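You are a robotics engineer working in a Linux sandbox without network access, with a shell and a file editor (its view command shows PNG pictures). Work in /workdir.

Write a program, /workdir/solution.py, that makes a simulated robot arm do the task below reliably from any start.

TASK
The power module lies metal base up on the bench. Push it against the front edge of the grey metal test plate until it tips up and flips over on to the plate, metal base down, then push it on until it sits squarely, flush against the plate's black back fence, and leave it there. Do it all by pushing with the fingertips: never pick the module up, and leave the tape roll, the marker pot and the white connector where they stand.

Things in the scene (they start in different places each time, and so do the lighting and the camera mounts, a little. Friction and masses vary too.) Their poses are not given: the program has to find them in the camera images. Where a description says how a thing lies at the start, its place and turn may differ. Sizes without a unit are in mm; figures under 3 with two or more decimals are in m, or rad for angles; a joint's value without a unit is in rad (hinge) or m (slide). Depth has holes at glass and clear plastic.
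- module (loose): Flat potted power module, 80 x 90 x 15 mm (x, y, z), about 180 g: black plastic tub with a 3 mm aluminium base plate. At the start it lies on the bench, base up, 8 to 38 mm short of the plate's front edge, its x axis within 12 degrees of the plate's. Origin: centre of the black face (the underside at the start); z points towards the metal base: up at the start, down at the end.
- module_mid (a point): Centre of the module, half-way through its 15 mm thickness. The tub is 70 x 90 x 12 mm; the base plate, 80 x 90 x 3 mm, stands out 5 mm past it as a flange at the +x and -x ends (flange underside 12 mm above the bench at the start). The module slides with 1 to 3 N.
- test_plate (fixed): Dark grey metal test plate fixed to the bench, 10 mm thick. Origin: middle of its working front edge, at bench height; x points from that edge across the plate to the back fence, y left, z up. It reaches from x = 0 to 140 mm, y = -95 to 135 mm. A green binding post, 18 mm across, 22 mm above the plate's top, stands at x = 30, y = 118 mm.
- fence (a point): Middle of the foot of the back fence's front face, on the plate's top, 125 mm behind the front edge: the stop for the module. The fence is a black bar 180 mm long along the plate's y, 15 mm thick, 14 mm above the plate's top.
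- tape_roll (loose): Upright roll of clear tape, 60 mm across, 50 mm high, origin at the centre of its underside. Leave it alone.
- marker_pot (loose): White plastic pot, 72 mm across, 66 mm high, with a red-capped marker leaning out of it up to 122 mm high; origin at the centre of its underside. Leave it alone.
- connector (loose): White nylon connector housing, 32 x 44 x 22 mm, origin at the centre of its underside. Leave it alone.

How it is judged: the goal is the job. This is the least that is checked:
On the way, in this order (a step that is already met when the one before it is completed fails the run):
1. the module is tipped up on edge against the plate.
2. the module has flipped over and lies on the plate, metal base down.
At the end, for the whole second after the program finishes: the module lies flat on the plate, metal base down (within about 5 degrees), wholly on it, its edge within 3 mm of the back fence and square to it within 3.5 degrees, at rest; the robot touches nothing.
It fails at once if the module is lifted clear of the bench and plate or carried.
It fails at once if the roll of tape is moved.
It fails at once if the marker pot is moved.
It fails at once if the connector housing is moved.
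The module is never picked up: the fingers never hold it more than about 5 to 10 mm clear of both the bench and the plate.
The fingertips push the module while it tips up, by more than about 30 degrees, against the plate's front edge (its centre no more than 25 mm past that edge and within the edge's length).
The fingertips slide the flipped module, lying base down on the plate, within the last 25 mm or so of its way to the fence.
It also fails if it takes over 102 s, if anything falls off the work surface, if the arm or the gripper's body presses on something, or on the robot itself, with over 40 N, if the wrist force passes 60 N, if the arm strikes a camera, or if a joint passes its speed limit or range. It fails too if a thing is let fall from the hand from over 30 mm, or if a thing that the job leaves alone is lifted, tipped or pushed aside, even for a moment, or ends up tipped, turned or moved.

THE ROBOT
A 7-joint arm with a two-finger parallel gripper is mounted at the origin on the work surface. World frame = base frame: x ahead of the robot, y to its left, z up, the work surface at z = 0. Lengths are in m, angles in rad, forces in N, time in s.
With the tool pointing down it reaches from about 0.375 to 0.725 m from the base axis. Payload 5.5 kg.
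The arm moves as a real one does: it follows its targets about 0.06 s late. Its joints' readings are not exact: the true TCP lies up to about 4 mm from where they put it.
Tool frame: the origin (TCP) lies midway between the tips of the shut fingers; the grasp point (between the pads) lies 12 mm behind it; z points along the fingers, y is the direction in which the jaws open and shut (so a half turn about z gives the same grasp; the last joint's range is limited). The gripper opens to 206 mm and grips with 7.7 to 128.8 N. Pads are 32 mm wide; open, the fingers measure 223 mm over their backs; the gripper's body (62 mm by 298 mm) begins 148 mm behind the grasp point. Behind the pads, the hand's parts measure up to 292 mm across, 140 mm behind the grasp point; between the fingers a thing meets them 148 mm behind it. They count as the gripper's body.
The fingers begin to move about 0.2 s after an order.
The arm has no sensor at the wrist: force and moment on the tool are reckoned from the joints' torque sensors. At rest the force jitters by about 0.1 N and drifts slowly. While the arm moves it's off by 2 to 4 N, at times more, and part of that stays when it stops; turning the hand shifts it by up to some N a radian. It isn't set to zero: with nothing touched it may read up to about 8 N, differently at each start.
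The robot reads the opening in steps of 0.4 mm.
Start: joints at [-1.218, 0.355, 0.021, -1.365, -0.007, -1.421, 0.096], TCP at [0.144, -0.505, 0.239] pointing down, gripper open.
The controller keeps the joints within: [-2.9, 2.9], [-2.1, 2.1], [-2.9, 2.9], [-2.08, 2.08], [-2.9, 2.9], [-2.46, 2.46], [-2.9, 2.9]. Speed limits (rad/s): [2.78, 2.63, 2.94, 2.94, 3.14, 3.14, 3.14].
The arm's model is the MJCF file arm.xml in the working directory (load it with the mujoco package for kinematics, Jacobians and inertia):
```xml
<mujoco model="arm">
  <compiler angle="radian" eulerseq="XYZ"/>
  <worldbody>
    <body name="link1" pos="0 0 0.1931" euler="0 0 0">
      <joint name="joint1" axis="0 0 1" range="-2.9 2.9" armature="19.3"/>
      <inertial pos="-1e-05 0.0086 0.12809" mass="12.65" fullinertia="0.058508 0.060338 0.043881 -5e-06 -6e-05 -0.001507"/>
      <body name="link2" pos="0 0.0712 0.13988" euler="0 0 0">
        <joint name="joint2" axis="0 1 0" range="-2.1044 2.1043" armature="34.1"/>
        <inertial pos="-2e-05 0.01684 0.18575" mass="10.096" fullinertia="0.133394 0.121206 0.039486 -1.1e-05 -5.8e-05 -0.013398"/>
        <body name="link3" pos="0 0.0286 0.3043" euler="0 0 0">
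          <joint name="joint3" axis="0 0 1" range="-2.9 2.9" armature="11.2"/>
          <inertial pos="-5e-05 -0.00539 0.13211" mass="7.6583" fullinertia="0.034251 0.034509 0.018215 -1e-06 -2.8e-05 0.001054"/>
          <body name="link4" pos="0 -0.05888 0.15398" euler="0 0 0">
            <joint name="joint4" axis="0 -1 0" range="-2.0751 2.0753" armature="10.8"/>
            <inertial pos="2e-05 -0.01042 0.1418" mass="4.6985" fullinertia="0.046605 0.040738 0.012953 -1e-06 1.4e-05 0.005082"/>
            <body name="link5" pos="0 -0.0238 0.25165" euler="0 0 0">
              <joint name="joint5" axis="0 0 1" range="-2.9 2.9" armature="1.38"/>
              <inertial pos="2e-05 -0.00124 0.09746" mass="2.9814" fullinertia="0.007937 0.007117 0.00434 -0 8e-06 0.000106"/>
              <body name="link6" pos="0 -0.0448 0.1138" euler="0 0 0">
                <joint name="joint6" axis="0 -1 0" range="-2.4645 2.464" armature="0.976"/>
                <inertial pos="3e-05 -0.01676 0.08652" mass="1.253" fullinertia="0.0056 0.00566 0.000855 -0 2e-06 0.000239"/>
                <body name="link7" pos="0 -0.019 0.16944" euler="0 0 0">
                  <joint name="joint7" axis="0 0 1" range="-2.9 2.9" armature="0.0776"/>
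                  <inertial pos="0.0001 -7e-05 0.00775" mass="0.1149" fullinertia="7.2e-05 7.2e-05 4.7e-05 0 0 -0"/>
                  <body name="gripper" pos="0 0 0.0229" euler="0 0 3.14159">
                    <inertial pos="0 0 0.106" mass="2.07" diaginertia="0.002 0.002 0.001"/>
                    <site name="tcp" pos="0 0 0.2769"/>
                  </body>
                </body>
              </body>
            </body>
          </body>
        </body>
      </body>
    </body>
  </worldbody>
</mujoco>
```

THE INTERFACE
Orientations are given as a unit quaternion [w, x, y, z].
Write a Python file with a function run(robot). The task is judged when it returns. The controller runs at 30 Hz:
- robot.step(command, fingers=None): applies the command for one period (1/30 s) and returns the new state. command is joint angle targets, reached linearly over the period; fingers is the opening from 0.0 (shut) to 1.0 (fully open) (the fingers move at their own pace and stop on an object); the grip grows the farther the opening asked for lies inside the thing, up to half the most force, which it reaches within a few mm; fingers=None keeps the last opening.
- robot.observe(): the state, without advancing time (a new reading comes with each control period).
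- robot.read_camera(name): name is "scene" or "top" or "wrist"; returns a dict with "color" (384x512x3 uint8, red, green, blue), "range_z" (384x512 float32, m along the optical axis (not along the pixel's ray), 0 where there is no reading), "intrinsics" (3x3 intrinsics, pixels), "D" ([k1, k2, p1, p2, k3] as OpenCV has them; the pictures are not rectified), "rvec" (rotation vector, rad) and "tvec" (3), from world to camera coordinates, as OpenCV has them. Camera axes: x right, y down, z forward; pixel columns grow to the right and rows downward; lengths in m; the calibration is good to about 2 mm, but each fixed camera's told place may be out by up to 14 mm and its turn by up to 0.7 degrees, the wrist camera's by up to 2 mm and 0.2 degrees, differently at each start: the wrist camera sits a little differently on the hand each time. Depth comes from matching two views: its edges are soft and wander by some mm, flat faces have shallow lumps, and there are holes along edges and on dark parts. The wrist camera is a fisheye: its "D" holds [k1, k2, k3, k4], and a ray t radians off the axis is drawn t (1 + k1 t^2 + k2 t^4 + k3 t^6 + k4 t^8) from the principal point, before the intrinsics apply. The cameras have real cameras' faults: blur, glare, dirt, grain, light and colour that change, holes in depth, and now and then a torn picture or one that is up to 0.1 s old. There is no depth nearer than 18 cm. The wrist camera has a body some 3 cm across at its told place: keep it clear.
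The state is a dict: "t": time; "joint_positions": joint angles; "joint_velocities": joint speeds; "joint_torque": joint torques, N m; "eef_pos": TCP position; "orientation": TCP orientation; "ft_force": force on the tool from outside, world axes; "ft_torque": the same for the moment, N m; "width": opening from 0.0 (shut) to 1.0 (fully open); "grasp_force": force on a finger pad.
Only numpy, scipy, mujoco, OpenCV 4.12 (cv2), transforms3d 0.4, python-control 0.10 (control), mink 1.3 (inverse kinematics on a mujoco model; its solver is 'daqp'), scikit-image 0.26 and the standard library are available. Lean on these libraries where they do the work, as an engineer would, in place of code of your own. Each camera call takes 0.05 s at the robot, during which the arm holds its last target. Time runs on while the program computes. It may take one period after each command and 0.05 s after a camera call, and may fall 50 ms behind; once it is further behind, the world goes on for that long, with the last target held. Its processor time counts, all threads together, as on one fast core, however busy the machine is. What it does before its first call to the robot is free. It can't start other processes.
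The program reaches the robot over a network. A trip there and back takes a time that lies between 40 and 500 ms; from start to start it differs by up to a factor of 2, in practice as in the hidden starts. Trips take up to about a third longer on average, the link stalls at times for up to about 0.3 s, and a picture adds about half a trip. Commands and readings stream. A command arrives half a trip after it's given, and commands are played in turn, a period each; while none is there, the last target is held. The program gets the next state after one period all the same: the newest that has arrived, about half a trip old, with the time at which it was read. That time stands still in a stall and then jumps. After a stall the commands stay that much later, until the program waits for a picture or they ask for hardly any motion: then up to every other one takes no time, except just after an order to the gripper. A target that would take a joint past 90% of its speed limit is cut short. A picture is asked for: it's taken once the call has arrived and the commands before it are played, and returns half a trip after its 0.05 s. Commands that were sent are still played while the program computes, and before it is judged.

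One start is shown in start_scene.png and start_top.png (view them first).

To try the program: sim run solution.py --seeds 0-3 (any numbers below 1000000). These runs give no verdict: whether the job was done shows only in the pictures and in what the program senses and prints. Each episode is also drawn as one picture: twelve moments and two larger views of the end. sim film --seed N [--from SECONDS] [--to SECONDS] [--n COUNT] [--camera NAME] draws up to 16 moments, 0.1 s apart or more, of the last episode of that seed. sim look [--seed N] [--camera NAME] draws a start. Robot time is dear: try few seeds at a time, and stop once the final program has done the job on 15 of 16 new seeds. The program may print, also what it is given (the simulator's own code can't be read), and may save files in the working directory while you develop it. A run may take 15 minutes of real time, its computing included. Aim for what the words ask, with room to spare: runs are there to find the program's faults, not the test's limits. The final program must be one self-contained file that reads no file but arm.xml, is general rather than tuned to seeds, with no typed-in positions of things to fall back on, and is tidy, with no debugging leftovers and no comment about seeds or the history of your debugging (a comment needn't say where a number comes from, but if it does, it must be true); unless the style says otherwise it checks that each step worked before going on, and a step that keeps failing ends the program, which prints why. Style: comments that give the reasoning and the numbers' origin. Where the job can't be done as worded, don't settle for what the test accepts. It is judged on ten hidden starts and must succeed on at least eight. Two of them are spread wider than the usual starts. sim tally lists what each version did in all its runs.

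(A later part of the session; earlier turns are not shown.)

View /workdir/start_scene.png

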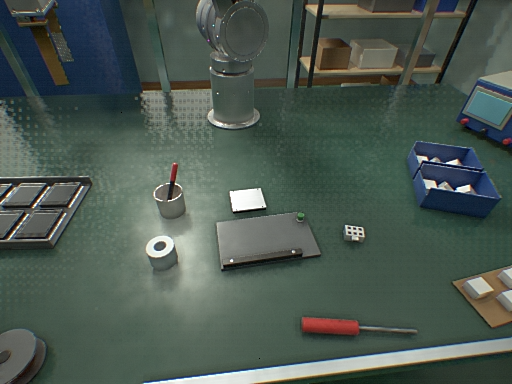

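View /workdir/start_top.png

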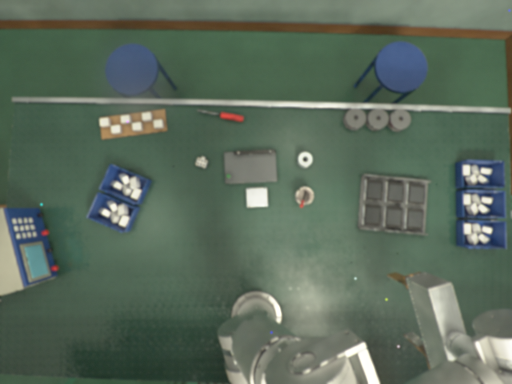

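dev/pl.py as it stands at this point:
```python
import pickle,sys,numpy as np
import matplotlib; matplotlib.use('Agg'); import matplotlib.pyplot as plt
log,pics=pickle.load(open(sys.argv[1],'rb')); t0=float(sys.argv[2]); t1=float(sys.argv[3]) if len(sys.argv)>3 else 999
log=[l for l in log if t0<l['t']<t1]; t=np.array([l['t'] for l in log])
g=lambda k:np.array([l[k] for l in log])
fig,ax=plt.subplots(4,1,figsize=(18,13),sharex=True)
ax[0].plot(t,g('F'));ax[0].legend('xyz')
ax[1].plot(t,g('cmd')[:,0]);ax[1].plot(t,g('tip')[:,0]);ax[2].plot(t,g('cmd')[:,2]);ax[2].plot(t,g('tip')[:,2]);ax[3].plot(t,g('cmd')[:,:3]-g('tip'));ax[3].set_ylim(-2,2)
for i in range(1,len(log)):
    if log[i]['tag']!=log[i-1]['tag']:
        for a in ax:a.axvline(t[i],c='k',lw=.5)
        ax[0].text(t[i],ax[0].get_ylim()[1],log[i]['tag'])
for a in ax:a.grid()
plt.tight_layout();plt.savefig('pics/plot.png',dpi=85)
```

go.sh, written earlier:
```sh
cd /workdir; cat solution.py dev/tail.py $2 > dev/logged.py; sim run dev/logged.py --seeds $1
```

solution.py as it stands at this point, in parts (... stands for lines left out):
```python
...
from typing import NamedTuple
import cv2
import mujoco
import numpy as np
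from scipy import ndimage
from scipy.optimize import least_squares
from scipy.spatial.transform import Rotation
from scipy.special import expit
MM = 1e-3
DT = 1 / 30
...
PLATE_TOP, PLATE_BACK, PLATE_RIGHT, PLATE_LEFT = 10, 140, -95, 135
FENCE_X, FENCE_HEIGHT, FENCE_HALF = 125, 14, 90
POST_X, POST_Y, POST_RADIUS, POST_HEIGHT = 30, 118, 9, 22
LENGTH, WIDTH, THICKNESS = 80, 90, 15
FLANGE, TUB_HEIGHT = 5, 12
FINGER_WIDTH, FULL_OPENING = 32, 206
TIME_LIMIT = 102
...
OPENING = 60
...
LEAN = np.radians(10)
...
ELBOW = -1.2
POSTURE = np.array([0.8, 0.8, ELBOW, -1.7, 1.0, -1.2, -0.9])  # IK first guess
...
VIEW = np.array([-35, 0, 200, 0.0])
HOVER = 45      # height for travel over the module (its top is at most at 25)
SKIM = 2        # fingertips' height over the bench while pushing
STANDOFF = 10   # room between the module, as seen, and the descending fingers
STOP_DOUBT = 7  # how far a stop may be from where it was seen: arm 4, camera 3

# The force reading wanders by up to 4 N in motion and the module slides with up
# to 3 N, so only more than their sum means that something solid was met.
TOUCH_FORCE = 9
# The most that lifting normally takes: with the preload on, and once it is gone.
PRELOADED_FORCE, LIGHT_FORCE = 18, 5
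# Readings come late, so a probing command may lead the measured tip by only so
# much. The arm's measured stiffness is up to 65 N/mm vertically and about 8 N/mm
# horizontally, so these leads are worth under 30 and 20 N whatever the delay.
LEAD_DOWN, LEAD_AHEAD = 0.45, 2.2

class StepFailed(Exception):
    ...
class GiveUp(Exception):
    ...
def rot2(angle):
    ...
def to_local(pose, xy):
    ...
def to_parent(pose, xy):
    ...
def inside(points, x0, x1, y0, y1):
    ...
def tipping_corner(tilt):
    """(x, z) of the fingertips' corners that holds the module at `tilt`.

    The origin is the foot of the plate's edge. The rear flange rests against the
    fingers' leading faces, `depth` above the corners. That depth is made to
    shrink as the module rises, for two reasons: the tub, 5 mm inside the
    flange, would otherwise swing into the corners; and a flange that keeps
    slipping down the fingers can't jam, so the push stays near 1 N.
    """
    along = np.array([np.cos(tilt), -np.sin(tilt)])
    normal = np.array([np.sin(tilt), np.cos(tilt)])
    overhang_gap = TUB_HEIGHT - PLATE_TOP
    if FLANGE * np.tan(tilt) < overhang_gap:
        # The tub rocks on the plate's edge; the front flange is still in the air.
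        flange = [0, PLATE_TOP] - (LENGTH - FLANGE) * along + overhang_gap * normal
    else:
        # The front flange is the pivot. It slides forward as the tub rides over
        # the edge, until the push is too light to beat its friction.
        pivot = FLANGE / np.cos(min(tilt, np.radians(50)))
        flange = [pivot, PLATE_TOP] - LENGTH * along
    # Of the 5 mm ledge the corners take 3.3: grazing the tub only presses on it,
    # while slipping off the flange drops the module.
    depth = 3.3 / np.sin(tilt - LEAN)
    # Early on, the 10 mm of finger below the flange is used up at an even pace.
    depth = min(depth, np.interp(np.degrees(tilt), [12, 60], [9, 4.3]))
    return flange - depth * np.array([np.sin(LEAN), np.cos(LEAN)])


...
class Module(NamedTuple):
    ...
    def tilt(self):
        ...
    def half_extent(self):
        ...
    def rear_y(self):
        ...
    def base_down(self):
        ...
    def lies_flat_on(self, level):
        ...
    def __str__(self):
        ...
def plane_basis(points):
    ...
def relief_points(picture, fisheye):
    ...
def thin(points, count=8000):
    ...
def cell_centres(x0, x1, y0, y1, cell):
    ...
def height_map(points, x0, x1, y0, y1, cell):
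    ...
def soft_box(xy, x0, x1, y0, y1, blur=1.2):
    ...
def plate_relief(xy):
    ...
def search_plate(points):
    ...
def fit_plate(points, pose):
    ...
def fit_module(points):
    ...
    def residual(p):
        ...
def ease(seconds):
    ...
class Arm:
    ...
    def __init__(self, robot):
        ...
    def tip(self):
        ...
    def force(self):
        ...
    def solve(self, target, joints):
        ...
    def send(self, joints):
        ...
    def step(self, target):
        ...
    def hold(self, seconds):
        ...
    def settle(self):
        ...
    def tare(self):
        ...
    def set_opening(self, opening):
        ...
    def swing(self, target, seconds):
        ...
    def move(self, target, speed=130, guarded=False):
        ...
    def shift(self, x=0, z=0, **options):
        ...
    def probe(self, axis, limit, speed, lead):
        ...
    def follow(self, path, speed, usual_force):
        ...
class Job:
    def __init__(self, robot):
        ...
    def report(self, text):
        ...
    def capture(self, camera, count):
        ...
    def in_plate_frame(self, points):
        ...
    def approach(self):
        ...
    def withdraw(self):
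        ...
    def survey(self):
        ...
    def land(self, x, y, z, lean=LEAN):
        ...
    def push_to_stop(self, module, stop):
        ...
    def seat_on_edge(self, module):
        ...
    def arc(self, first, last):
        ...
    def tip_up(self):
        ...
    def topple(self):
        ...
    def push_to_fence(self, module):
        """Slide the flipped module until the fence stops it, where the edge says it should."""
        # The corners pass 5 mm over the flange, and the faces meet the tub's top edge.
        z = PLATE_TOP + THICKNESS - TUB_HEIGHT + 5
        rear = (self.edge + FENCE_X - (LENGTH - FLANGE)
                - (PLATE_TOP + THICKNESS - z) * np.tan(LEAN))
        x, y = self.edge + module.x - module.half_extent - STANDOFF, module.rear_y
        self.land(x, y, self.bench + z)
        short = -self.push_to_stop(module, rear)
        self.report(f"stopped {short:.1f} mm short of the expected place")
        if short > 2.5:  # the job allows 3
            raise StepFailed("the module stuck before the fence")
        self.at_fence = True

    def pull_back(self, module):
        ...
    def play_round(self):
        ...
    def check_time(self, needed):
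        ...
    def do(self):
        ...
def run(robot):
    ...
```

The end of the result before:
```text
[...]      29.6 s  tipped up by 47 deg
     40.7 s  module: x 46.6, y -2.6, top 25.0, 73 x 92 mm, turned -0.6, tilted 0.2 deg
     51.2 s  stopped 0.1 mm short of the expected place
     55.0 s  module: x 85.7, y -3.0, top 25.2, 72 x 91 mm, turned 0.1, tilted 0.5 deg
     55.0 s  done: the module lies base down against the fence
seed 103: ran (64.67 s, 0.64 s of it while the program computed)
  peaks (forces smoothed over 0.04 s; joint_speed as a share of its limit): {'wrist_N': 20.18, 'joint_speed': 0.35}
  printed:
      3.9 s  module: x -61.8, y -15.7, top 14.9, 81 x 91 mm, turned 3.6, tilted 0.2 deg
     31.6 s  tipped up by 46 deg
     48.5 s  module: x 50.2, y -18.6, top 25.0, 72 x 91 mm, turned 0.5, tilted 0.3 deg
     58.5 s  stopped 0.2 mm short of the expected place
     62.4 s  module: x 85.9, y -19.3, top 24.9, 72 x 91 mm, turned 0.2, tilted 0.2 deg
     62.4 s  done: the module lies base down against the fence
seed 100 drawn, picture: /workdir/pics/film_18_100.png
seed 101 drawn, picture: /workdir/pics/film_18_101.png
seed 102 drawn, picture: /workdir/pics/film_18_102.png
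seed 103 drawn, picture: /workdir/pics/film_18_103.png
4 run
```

```bash
cd /workdir; bash dev/go.sh 103; python dev/pl.py $(ls data/r* | tail -1) 19 50
```

View /workdir/pics/plot.png

```text
seed 103: ran (64.67 s, 0.64 s of it while the program computed)
  peaks (forces smoothed over 0.04 s; joint_speed as a share of its limit): {'wrist_N': 20.18, 'joint_speed': 0.35}
  printed:
      3.9 s  module: x -61.8, y -15.7, top 14.9, 81 x 91 mm, turned 3.6, tilted 0.2 deg
     31.6 s  tipped up by 46 deg
     48.5 s  module: x 50.2, y -18.6, top 25.0, 72 x 91 mm, turned 0.5, tilted 0.3 deg
     58.5 s  stopped 0.2 mm short of the expected place
     62.4 s  module: x 85.9, y -19.3, top 24.9, 72 x 91 mm, turned 0.2, tilted 0.2 deg
     62.4 s  done: the module lies base down against the fence
    frame [ 5.1289e+02 -1.2596e+02  1.8000e-01] bench -1.1783538274334753 edge 2.2460770621698742 {'': 4.0, 'survey': 5.1, 'land': 5.5, 'seat_on_edge': 17.1, 'tip_up': 20.2, 'topple': 13.3, 'withdraw': 14.8, 'push_to_fence': 12.8} data/r014.pkl_512
seed 103 drawn, picture: /workdir/pics/film_19_103.png
1 run
```

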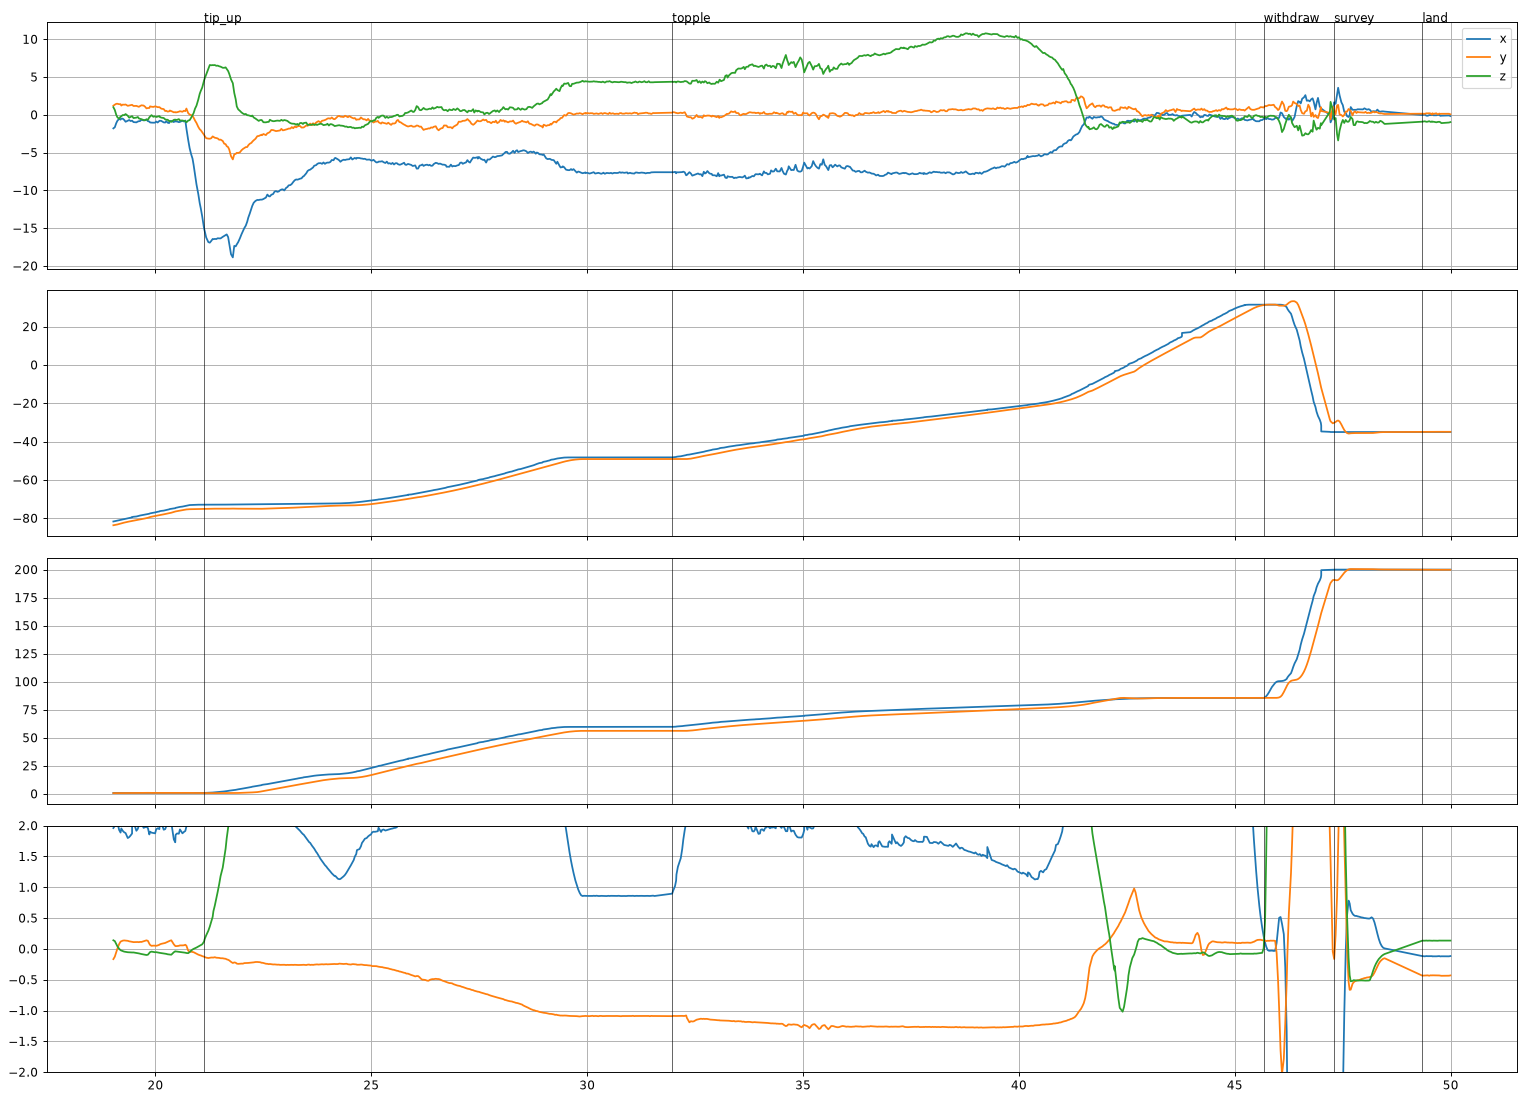

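```bash
cd /workdir; python - <<'E'
s=open('solution.py').read()
a='''    # Early on, the 10 mm of finger below the flange is used up at an even pace.
    depth = min(depth, np.interp(np.degrees(tilt), [12, 60], [9, 4.3]))
'''
b='''    # There are 10 mm of finger below the flange at first. Under load the arm lags
    # by up to 4 mm in height, so that much is given up early to end the preload.
    depth = min(depth, np.interp(np.degrees(tilt), [12, 25, 60], [9, 6, 4.3]))
'''
assert a in s; s=s.replace(a,b)
s=s.replace('"""Slide the flipped module until the fence stops it, where the edge says it should."""','"""Slide the flipped module to the fence, whose place follows from the edge\'s."""')
open('solution.py','w').write(s)
E
bash dev/go.sh 103; python dev/pl.py $(ls data/r* | tail -1) 19 44
```

View /workdir/pics/plot.png

```text
seed 103: ran (57.53 s, 0.54 s of it while the program computed)
  peaks (forces smoothed over 0.04 s; joint_speed as a share of its limit): {'wrist_N': 21.31, 'joint_speed': 0.35}
  printed:
      3.7 s  module: x -61.8, y -15.8, top 14.8, 81 x 92 mm, turned 3.3, tilted 0.2 deg
     29.9 s  tipped up by 47 deg
     40.9 s  module: x 48.0, y -19.4, top 25.0, 71 x 90 mm, turned 1.0, tilted 0.5 deg
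     51.4 s  stopped 0.3 mm short of the expected place
     55.2 s  module: x 85.4, y -19.8, top 24.9, 72 x 90 mm, turned 0.4, tilted 0.2 deg
     55.2 s  done: the module lies base down against the fence
    frame [ 5.1283e+02 -1.2563e+02  1.7000e-01] bench -1.1769321439454545 edge 2.287600092558421 {'': 4.1, 'survey': 3.6, 'land': 5.8, 'seat_on_edge': 18.0, 'tip_up': 21.9, 'topple': 2.5, 'withdraw': 14.8, 'push_to_fence': 12.9} data/r015.pkl_512
seed 103 drawn, picture: /workdir/pics/film_20_103.png
1 run
```

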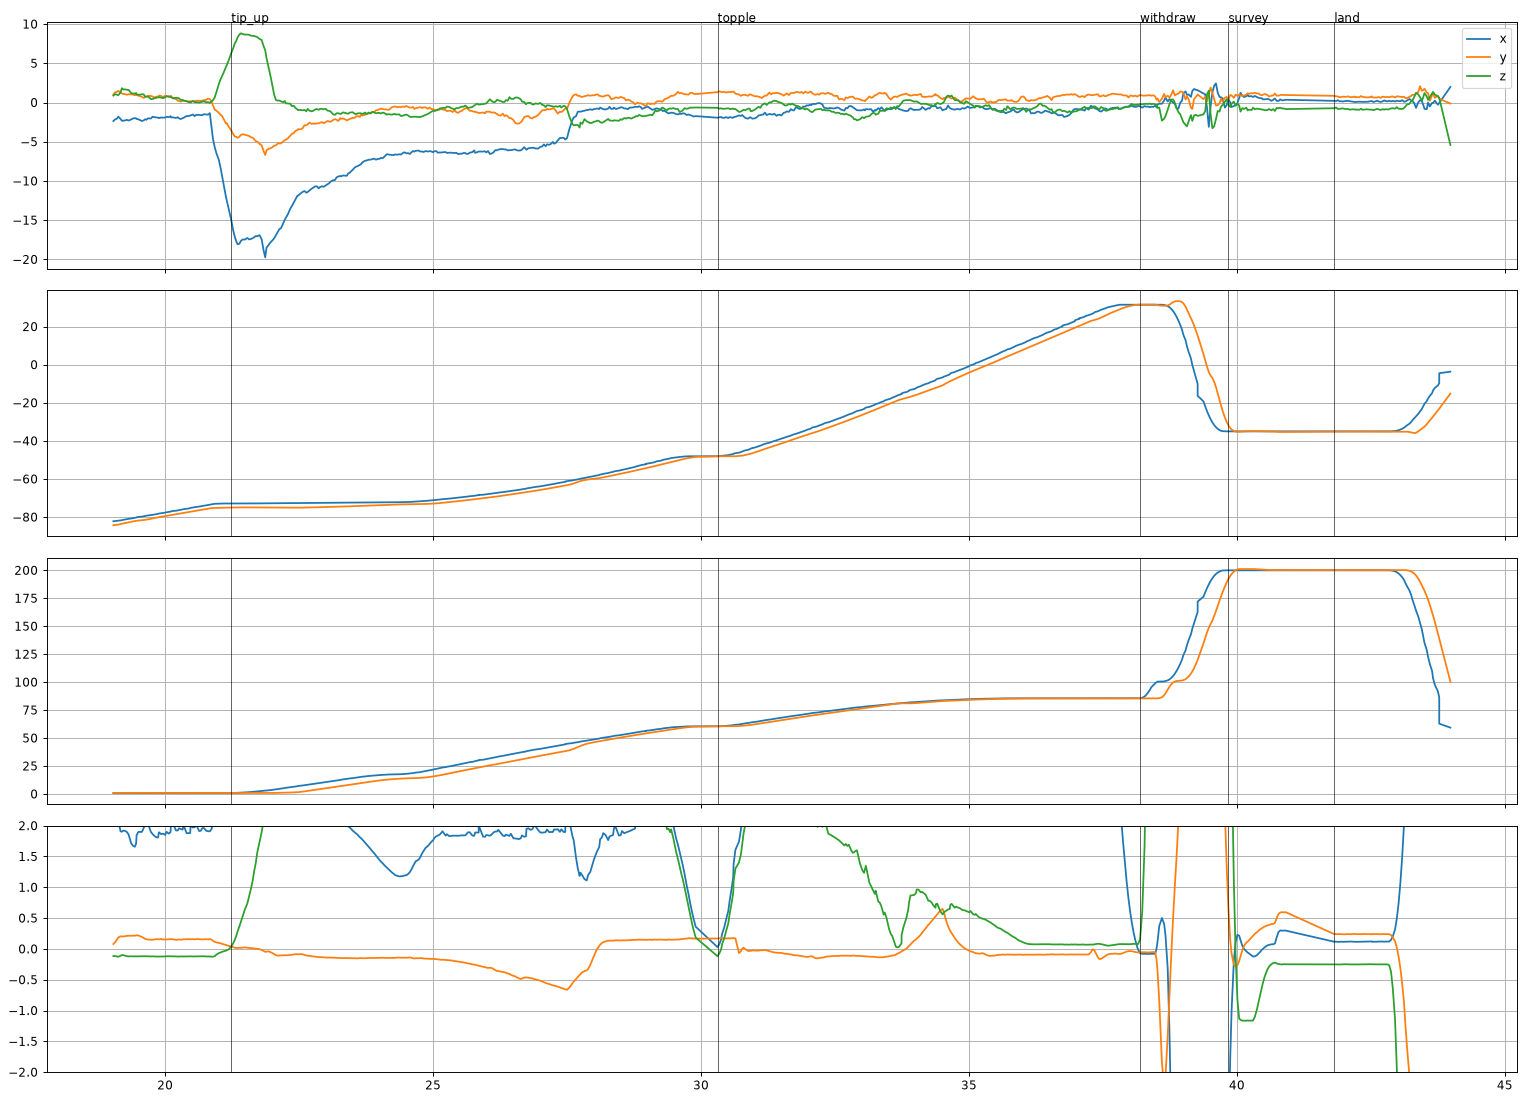

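```bash
cd /workdir; sed -i 's/^# The most that lifting normally takes: with the preload on, and once it is gone./# Lifting slows down above these forces: with the preload on, and once it is gone./' solution.py; md5sum solution.py; sim run solution.py --seeds 200-203 && sim run solution.py --seeds 204-207
```

```text
c05b1d078a176e4f8bcb508427b65c8b  solution.py
seed 200: ran (56.18 s, 0.93 s of it while the program computed)
  peaks (forces smoothed over 0.04 s; joint_speed as a share of its limit): {'wrist_N': 20.56, 'joint_speed': 0.46}
  printed:
      4.0 s  module: x -68.6, y 1.4, top 15.0, 83 x 91 mm, turned -2.8, tilted 0.3 deg
     29.3 s  tipped up by 47 deg
     40.4 s  module: x 47.4, y 3.3, top 25.1, 72 x 91 mm, turned 0.2, tilted 0.1 deg
     50.3 s  stopped 0.2 mm short of the expected place
     54.0 s  module: x 85.7, y 2.5, top 25.1, 73 x 91 mm, turned 0.3, tilted 0.2 deg
     54.0 s  done: the module lies base down against the fence
seed 201: ran (59.59 s, 0.99 s of it while the program computed)
  peaks (forces smoothed over 0.04 s; joint_speed as a share of its limit): {'wrist_N': 17.48, 'joint_speed': 0.44}
  printed:
      4.2 s  module: x -66.0, y 0.1, top 14.9, 82 x 92 mm, turned 1.0, tilted 0.4 deg
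     31.3 s  tipped up by 47 deg
     42.4 s  module: x 47.0, y -1.9, top 25.1, 72 x 91 mm, turned -0.7, tilted 0.2 deg
     53.2 s  stopped 0.1 mm short of the expected place
     57.1 s  module: x 85.5, y -3.1, top 25.1, 72 x 91 mm, turned 0.6, tilted 0.2 deg
     57.1 s  done: the module lies base down against the fence
seed 202: ran (61.64 s, 1.12 s of it while the program computed)
  peaks (forces smoothed over 0.04 s; joint_speed as a share of its limit): {'wrist_N': 20.47, 'joint_speed': 0.35}
  printed:
      4.2 s  module: x -73.7, y -2.7, top 15.0, 82 x 90 mm, turned 8.3, tilted 0.5 deg
     33.4 s  tipped up by 47 deg
     44.5 s  module: x 46.9, y -7.9, top 25.1, 71 x 91 mm, turned -0.3, tilted 0.3 deg
     55.1 s  stopped 0.3 mm short of the expected place
     59.1 s  module: x 85.7, y -8.0, top 25.1, 72 x 91 mm, turned 0.0, tilted 0.2 deg
     59.1 s  done: the module lies base down against the fence
seed 203: ran (57.09 s, 0.84 s of it while the program computed)
  peaks (forces smoothed over 0.04 s; joint_speed as a share of its limit): {'wrist_N': 18.91, 'joint_speed': 0.4}
  printed:
      4.4 s  module: x -74.1, y 14.6, top 15.0, 83 x 91 mm, turned -1.7, tilted 0.4 deg
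     30.0 s  tipped up by 47 deg
     41.0 s  module: x 47.6, y 13.7, top 25.1, 72 x 91 mm, turned -0.6, tilted 0.2 deg
     51.0 s  stopped 0.1 mm short of the expected place
     54.8 s  module: x 85.1, y 14.1, top 25.0, 73 x 91 mm, turned 0.0, tilted 0.1 deg
     54.8 s  done: the module lies base down against the fence
seed 200 drawn, picture: /workdir/pics/film_24_200.png
seed 201 drawn, picture: /workdir/pics/film_24_201.png
seed 202 drawn, picture: /workdir/pics/film_24_202.png
seed 203 drawn, picture: /workdir/pics/film_24_203.png
4 run
seed 204: ran (61.03 s, 1.17 s of it while the program computed)
  peaks (forces smoothed over 0.04 s; joint_speed as a share of its limit): {'wrist_N': 17.82, 'joint_speed': 0.46}
  printed:
      4.3 s  module: x -78.8, y -12.6, top 14.8, 81 x 91 mm, turned -5.4, tilted 0.5 deg
     32.5 s  tipped up by 47 deg
     43.8 s  module: x 47.1, y -8.8, top 24.9, 72 x 90 mm, turned -0.2, tilted 0.1 deg
     54.6 s  stopped 0.2 mm short of the expected place
     58.4 s  module: x 85.7, y -8.8, top 25.0, 72 x 90 mm, turned -0.1, tilted 0.1 deg
     58.4 s  done: the module lies base down against the fence
seed 205: ran (60.08 s, 1.24 s of it while the program computed)
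  peaks (forces smoothed over 0.04 s; joint_speed as a share of its limit): {'wrist_N': 17.62, 'joint_speed': 0.34}
  printed:
      4.4 s  module: x -71.6, y -16.3, top 15.0, 82 x 91 mm, turned -9.2, tilted 0.5 deg
     32.1 s  tipped up by 47 deg
     43.1 s  module: x 45.8, y -9.5, top 25.2, 72 x 91 mm, turned 0.1, tilted 0.3 deg
     53.9 s  stopped 0.1 mm short of the expected place
     57.8 s  module: x 85.8, y -9.5, top 25.2, 72 x 92 mm, turned -0.5, tilted 0.2 deg
     57.8 s  done: the module lies base down against the fence
seed 206: ran (57.16 s, 1.08 s of it while the program computed)
  peaks (forces smoothed over 0.04 s; joint_speed as a share of its limit): {'wrist_N': 18.98, 'joint_speed': 0.41}
  printed:
      4.0 s  module: x -62.5, y -16.5, top 15.0, 83 x 92 mm, turned 8.6, tilted 0.1 deg
     30.0 s  tipped up by 47 deg
     41.0 s  module: x 46.5, y -22.9, top 25.1, 72 x 92 mm, turned -0.8, tilted 0.3 deg
     51.0 s  stopped 0.2 mm short of the expected place
     54.8 s  module: x 85.6, y -23.2, top 25.1, 73 x 91 mm, turned -0.6, tilted 0.2 deg
     54.8 s  done: the module lies base down against the fence
seed 207: ran (60.99 s, 1.18 s of it while the program computed)
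  peaks (forces smoothed over 0.04 s; joint_speed as a share of its limit): {'wrist_N': 17.62, 'joint_speed': 0.42}
  printed:
      4.4 s  module: x -62.9, y -1.2, top 15.0, 82 x 92 mm, turned -4.6, tilted 0.2 deg
     32.1 s  tipped up by 47 deg
     43.3 s  module: x 46.8, y 1.2, top 25.1, 72 x 90 mm, turned -0.5, tilted 0.1 deg
     54.3 s  stopped 0.1 mm short of the expected place
     58.2 s  module: x 85.9, y 1.4, top 25.1, 72 x 91 mm, turned 1.1, tilted 0.2 deg
     58.2 s  done: the module lies base down against the fence
seed 204 drawn, picture: /workdir/pics/film_28_204.png
seed 205 drawn, picture: /workdir/pics/film_28_205.png
seed 206 drawn, picture: /workdir/pics/film_28_206.png
seed 207 drawn, picture: /workdir/pics/film_28_207.png
4 run
```

```bash
cd /workdir; sim run solution.py --seeds 208-211 && sim run solution.py --seeds 212-215; sim tally; python - <<'E'
import cv2,glob,numpy as np
ims=[]
for s in range(200,216):
    f=glob.glob(f'pics/film_*_{s}.png')[0]; im=cv2.imread(f)[675:1000,:600]; cv2.putText(im,str(s),(10,310),0,1,(0,255,255),2); ims.append(cv2.resize(im,None,fx=.8,fy=.8))
cv2.imwrite('pics/ends.png',np.vstack([np.hstack(ims[i:i+4]) for i in range(0,16,4)]))
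E
```

View /workdir/pics/ends.png

```text
seed 208: ran (58.59 s, 1.67 s of it while the program computed)
  peaks (forces smoothed over 0.04 s; joint_speed as a share of its limit): {'wrist_N': 20.31, 'joint_speed': 0.42}
  printed:
      4.8 s  module: x -60.1, y 10.7, top 14.9, 81 x 92 mm, turned 9.7, tilted 0.3 deg
     31.2 s  tipped up by 46 deg
     42.3 s  module: x 48.7, y 3.1, top 24.9, 71 x 91 mm, turned 0.2, tilted 0.2 deg
     52.4 s  stopped 0.2 mm short of the expected place
     56.2 s  module: x 85.9, y 3.2, top 24.9, 72 x 90 mm, turned 0.2, tilted 0.4 deg
     56.2 s  done: the module lies base down against the fence
seed 209: ran (59.51 s, 1.64 s of it while the program computed)
  peaks (forces smoothed over 0.04 s; joint_speed as a share of its limit): {'wrist_N': 13.27, 'joint_speed': 0.43}
  printed:
      4.5 s  module: x -76.5, y 9.3, top 15.0, 81 x 92 mm, turned 4.4, tilted 0.4 deg
     32.0 s  tipped up by 46 deg
     43.0 s  module: x 48.7, y 6.0, top 25.0, 72 x 92 mm, turned -0.2, tilted 0.1 deg
     53.3 s  stopped 0.2 mm short of the expected place
     57.1 s  module: x 85.3, y 6.3, top 25.0, 73 x 92 mm, turned 0.1, tilted 0.4 deg
     57.1 s  done: the module lies base down against the fence
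seed 210: ran (62.37 s, 1.1 s of it while the program computed)
  peaks (forces smoothed over 0.04 s; joint_speed as a share of its limit): {'wrist_N': 21.06, 'joint_speed': 0.5}
  printed:
      4.4 s  module: x -78.8, y 2.3, top 14.9, 83 x 91 mm, turned -1.9, tilted 0.3 deg
     33.6 s  tipped up by 47 deg
     44.9 s  module: x 47.6, y 2.3, top 25.0, 72 x 91 mm, turned -0.0, tilted 0.4 deg
     55.8 s  stopped 0.2 mm short of the expected place
     59.7 s  module: x 86.1, y 2.9, top 25.0, 71 x 90 mm, turned -0.0, tilted 0.1 deg
     59.7 s  done: the module lies base down against the fence
seed 211: ran (59.03 s, 1.23 s of it while the program computed)
  peaks (forces smoothed over 0.04 s; joint_speed as a share of its limit): {'wrist_N': 16.57, 'joint_speed': 0.43}
  printed:
      4.5 s  module: x -74.4, y 20.1, top 15.2, 83 x 93 mm, turned 1.1, tilted 0.3 deg
     31.7 s  tipped up by 47 deg
     42.7 s  module: x 47.4, y 17.8, top 25.2, 74 x 91 mm, turned 0.2, tilted 0.1 deg
     53.0 s  stopped 0.1 mm short of the expected place
     56.7 s  module: x 85.6, y 17.6, top 25.3, 73 x 92 mm, turned -0.6, tilted 0.2 deg
     56.7 s  done: the module lies base down against the fence
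seed 208 drawn, picture: /workdir/pics/film_32_208.png
seed 209 drawn, picture: /workdir/pics/film_32_209.png
seed 210 drawn, picture: /workdir/pics/film_32_210.png
seed 211 drawn, picture: /workdir/pics/film_32_211.png
4 run
seed 212: ran (63.43 s, 1.24 s of it while the program computed)
  peaks (forces smoothed over 0.04 s; joint_speed as a share of its limit): {'wrist_N': 20.02, 'joint_speed': 0.37}
  printed:
      4.4 s  module: x -76.8, y -14.4, top 15.0, 83 x 92 mm, turned 2.9, tilted 0.4 deg
     34.3 s  tipped up by 47 deg
     45.7 s  module: x 47.3, y -17.2, top 25.2, 73 x 91 mm, turned 0.1, tilted 0.2 deg
     56.8 s  stopped 0.3 mm short of the expected place
     60.7 s  module: x 85.4, y -16.9, top 25.2, 72 x 91 mm, turned -0.2, tilted 0.1 deg
     60.7 s  done: the module lies base down against the fence
seed 213: ran (59.32 s, 1.29 s of it while the program computed)
  peaks (forces smoothed over 0.04 s; joint_speed as a share of its limit): {'wrist_N': 21.7, 'joint_speed': 0.43}
  printed:
      4.3 s  module: x -72.1, y 13.5, top 14.9, 83 x 92 mm, turned -9.0, tilted 0.1 deg
     31.8 s  tipped up by 47 deg
     42.9 s  module: x 47.5, y 19.6, top 25.1, 73 x 91 mm, turned -0.2, tilted 0.4 deg
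     53.1 s  stopped 0.2 mm short of the expected place
     57.0 s  module: x 85.8, y 19.5, top 25.0, 72 x 91 mm, turned 0.1, tilted 0.1 deg
     57.0 s  done: the module lies base down against the fence
seed 214: ran (61.73 s, 1.39 s of it while the program computed)
  peaks (forces smoothed over 0.04 s; joint_speed as a share of its limit): {'wrist_N': 20.05, 'joint_speed': 0.44}
  printed:
      4.4 s  module: x -69.9, y 12.7, top 14.9, 81 x 91 mm, turned -11.3, tilted 0.2 deg
     33.1 s  tipped up by 47 deg
     44.3 s  module: x 46.2, y 19.9, top 25.0, 73 x 92 mm, turned 0.2, tilted 0.2 deg
     55.4 s  stopped 0.2 mm short of the expected place
     59.2 s  module: x 85.4, y 20.0, top 25.0, 73 x 91 mm, turned 0.3, tilted 0.4 deg
     59.2 s  done: the module lies base down against the fence
seed 215: ran (56.34 s, 0.99 s of it while the program computed)
  peaks (forces smoothed over 0.04 s; joint_speed as a share of its limit): {'wrist_N': 20.78, 'joint_speed': 0.37}
  printed:
      3.9 s  module: x -70.7, y -18.6, top 15.1, 83 x 92 mm, turned 2.0, tilted 0.5 deg
     29.6 s  tipped up by 46 deg
     40.6 s  module: x 48.5, y -18.9, top 25.3, 73 x 92 mm, turned 0.1, tilted 0.3 deg
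     50.4 s  stopped 0.3 mm short of the expected place
     54.1 s  module: x 85.3, y -20.5, top 25.4, 73 x 93 mm, turned 0.4, tilted 0.4 deg
     54.1 s  done: the module lies base down against the fence
seed 212 drawn, picture: /workdir/pics/film_36_212.png
seed 213 drawn, picture: /workdir/pics/film_36_213.png
seed 214 drawn, picture: /workdir/pics/film_36_214.png
seed 215 drawn, picture: /workdir/pics/film_36_215.png
4 run
versions 1-1: 2 runs
version 2, dev/e1.py: 1 runs, on seeds 2; peak wrist force 33 N, highest fall 0 mm, largest shift of a thing to be left alone 0 mm
version 3, dev/logged.py: 1 runs, on seeds 2; peak wrist force 16 N, highest fall 14 mm, largest shift of a thing to be left alone 0 mm
version 4, dev/logged.py: 5 runs, on seeds 0-1,3-5; peak wrist force 26 N, highest fall 14 mm, largest shift of a thing to be left alone 0 mm
version 5, dev/logged.py: 1 runs, on seeds 6; peak wrist force 16 N, highest fall 19 mm, largest shift of a thing to be left alone 0 mm
version 6, dev/logged.py: 1 runs, on seeds 7; peak wrist force 60 N, highest fall 0 mm, largest shift of a thing to be left alone 0 mm
version 7, dev/logged.py: 1 runs, on seeds 7; peak wrist force 31 N, highest fall 17 mm, largest shift of a thing to be left alone 0 mm
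version 8, dev/logged.py: 1 runs, on seeds 8; peak wrist force 17 N, highest fall 12 mm, largest shift of a thing to be left alone 0 mm
version 9, dev/logged.py: 1 runs, on seeds 8; peak wrist force 17 N, highest fall 12 mm, largest shift of a thing to be left alone 0 mm
version 10, solution.py: 4 runs, on seeds 100-103; peak wrist force 20 N, highest fall 13 mm, largest shift of a thing to be left alone 0 mm
version 11, dev/logged.py: 1 runs, on seeds 103; peak wrist force 20 N, highest fall 8 mm, largest shift of a thing to be left alone 0 mm
version 12, dev/logged.py: 1 runs, on seeds 103; peak wrist force 21 N, highest fall 14 mm, largest shift of a thing to be left alone 0 mm
version 13, solution.py as it stands: 16 runs, on seeds 200-215; peak wrist force 22 N, highest fall 15 mm, largest shift of a thing to be left alone 0 mm
```

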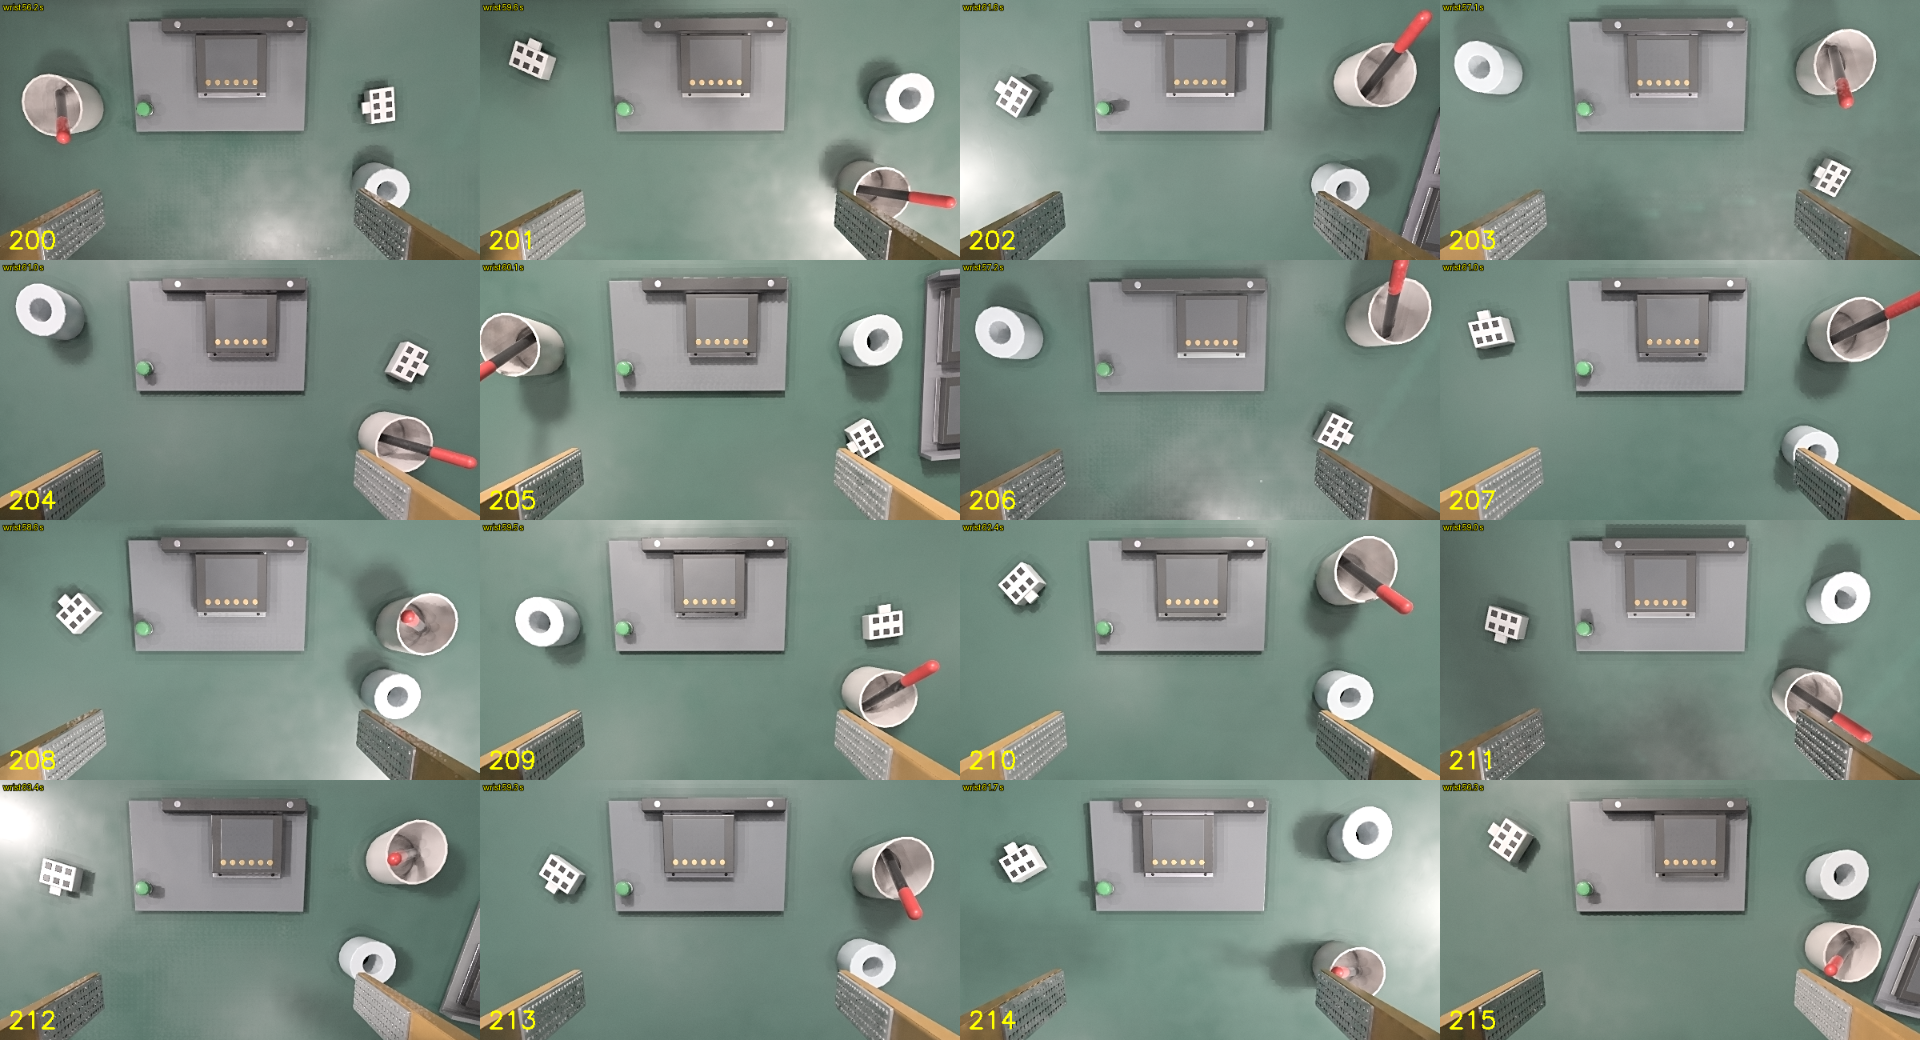

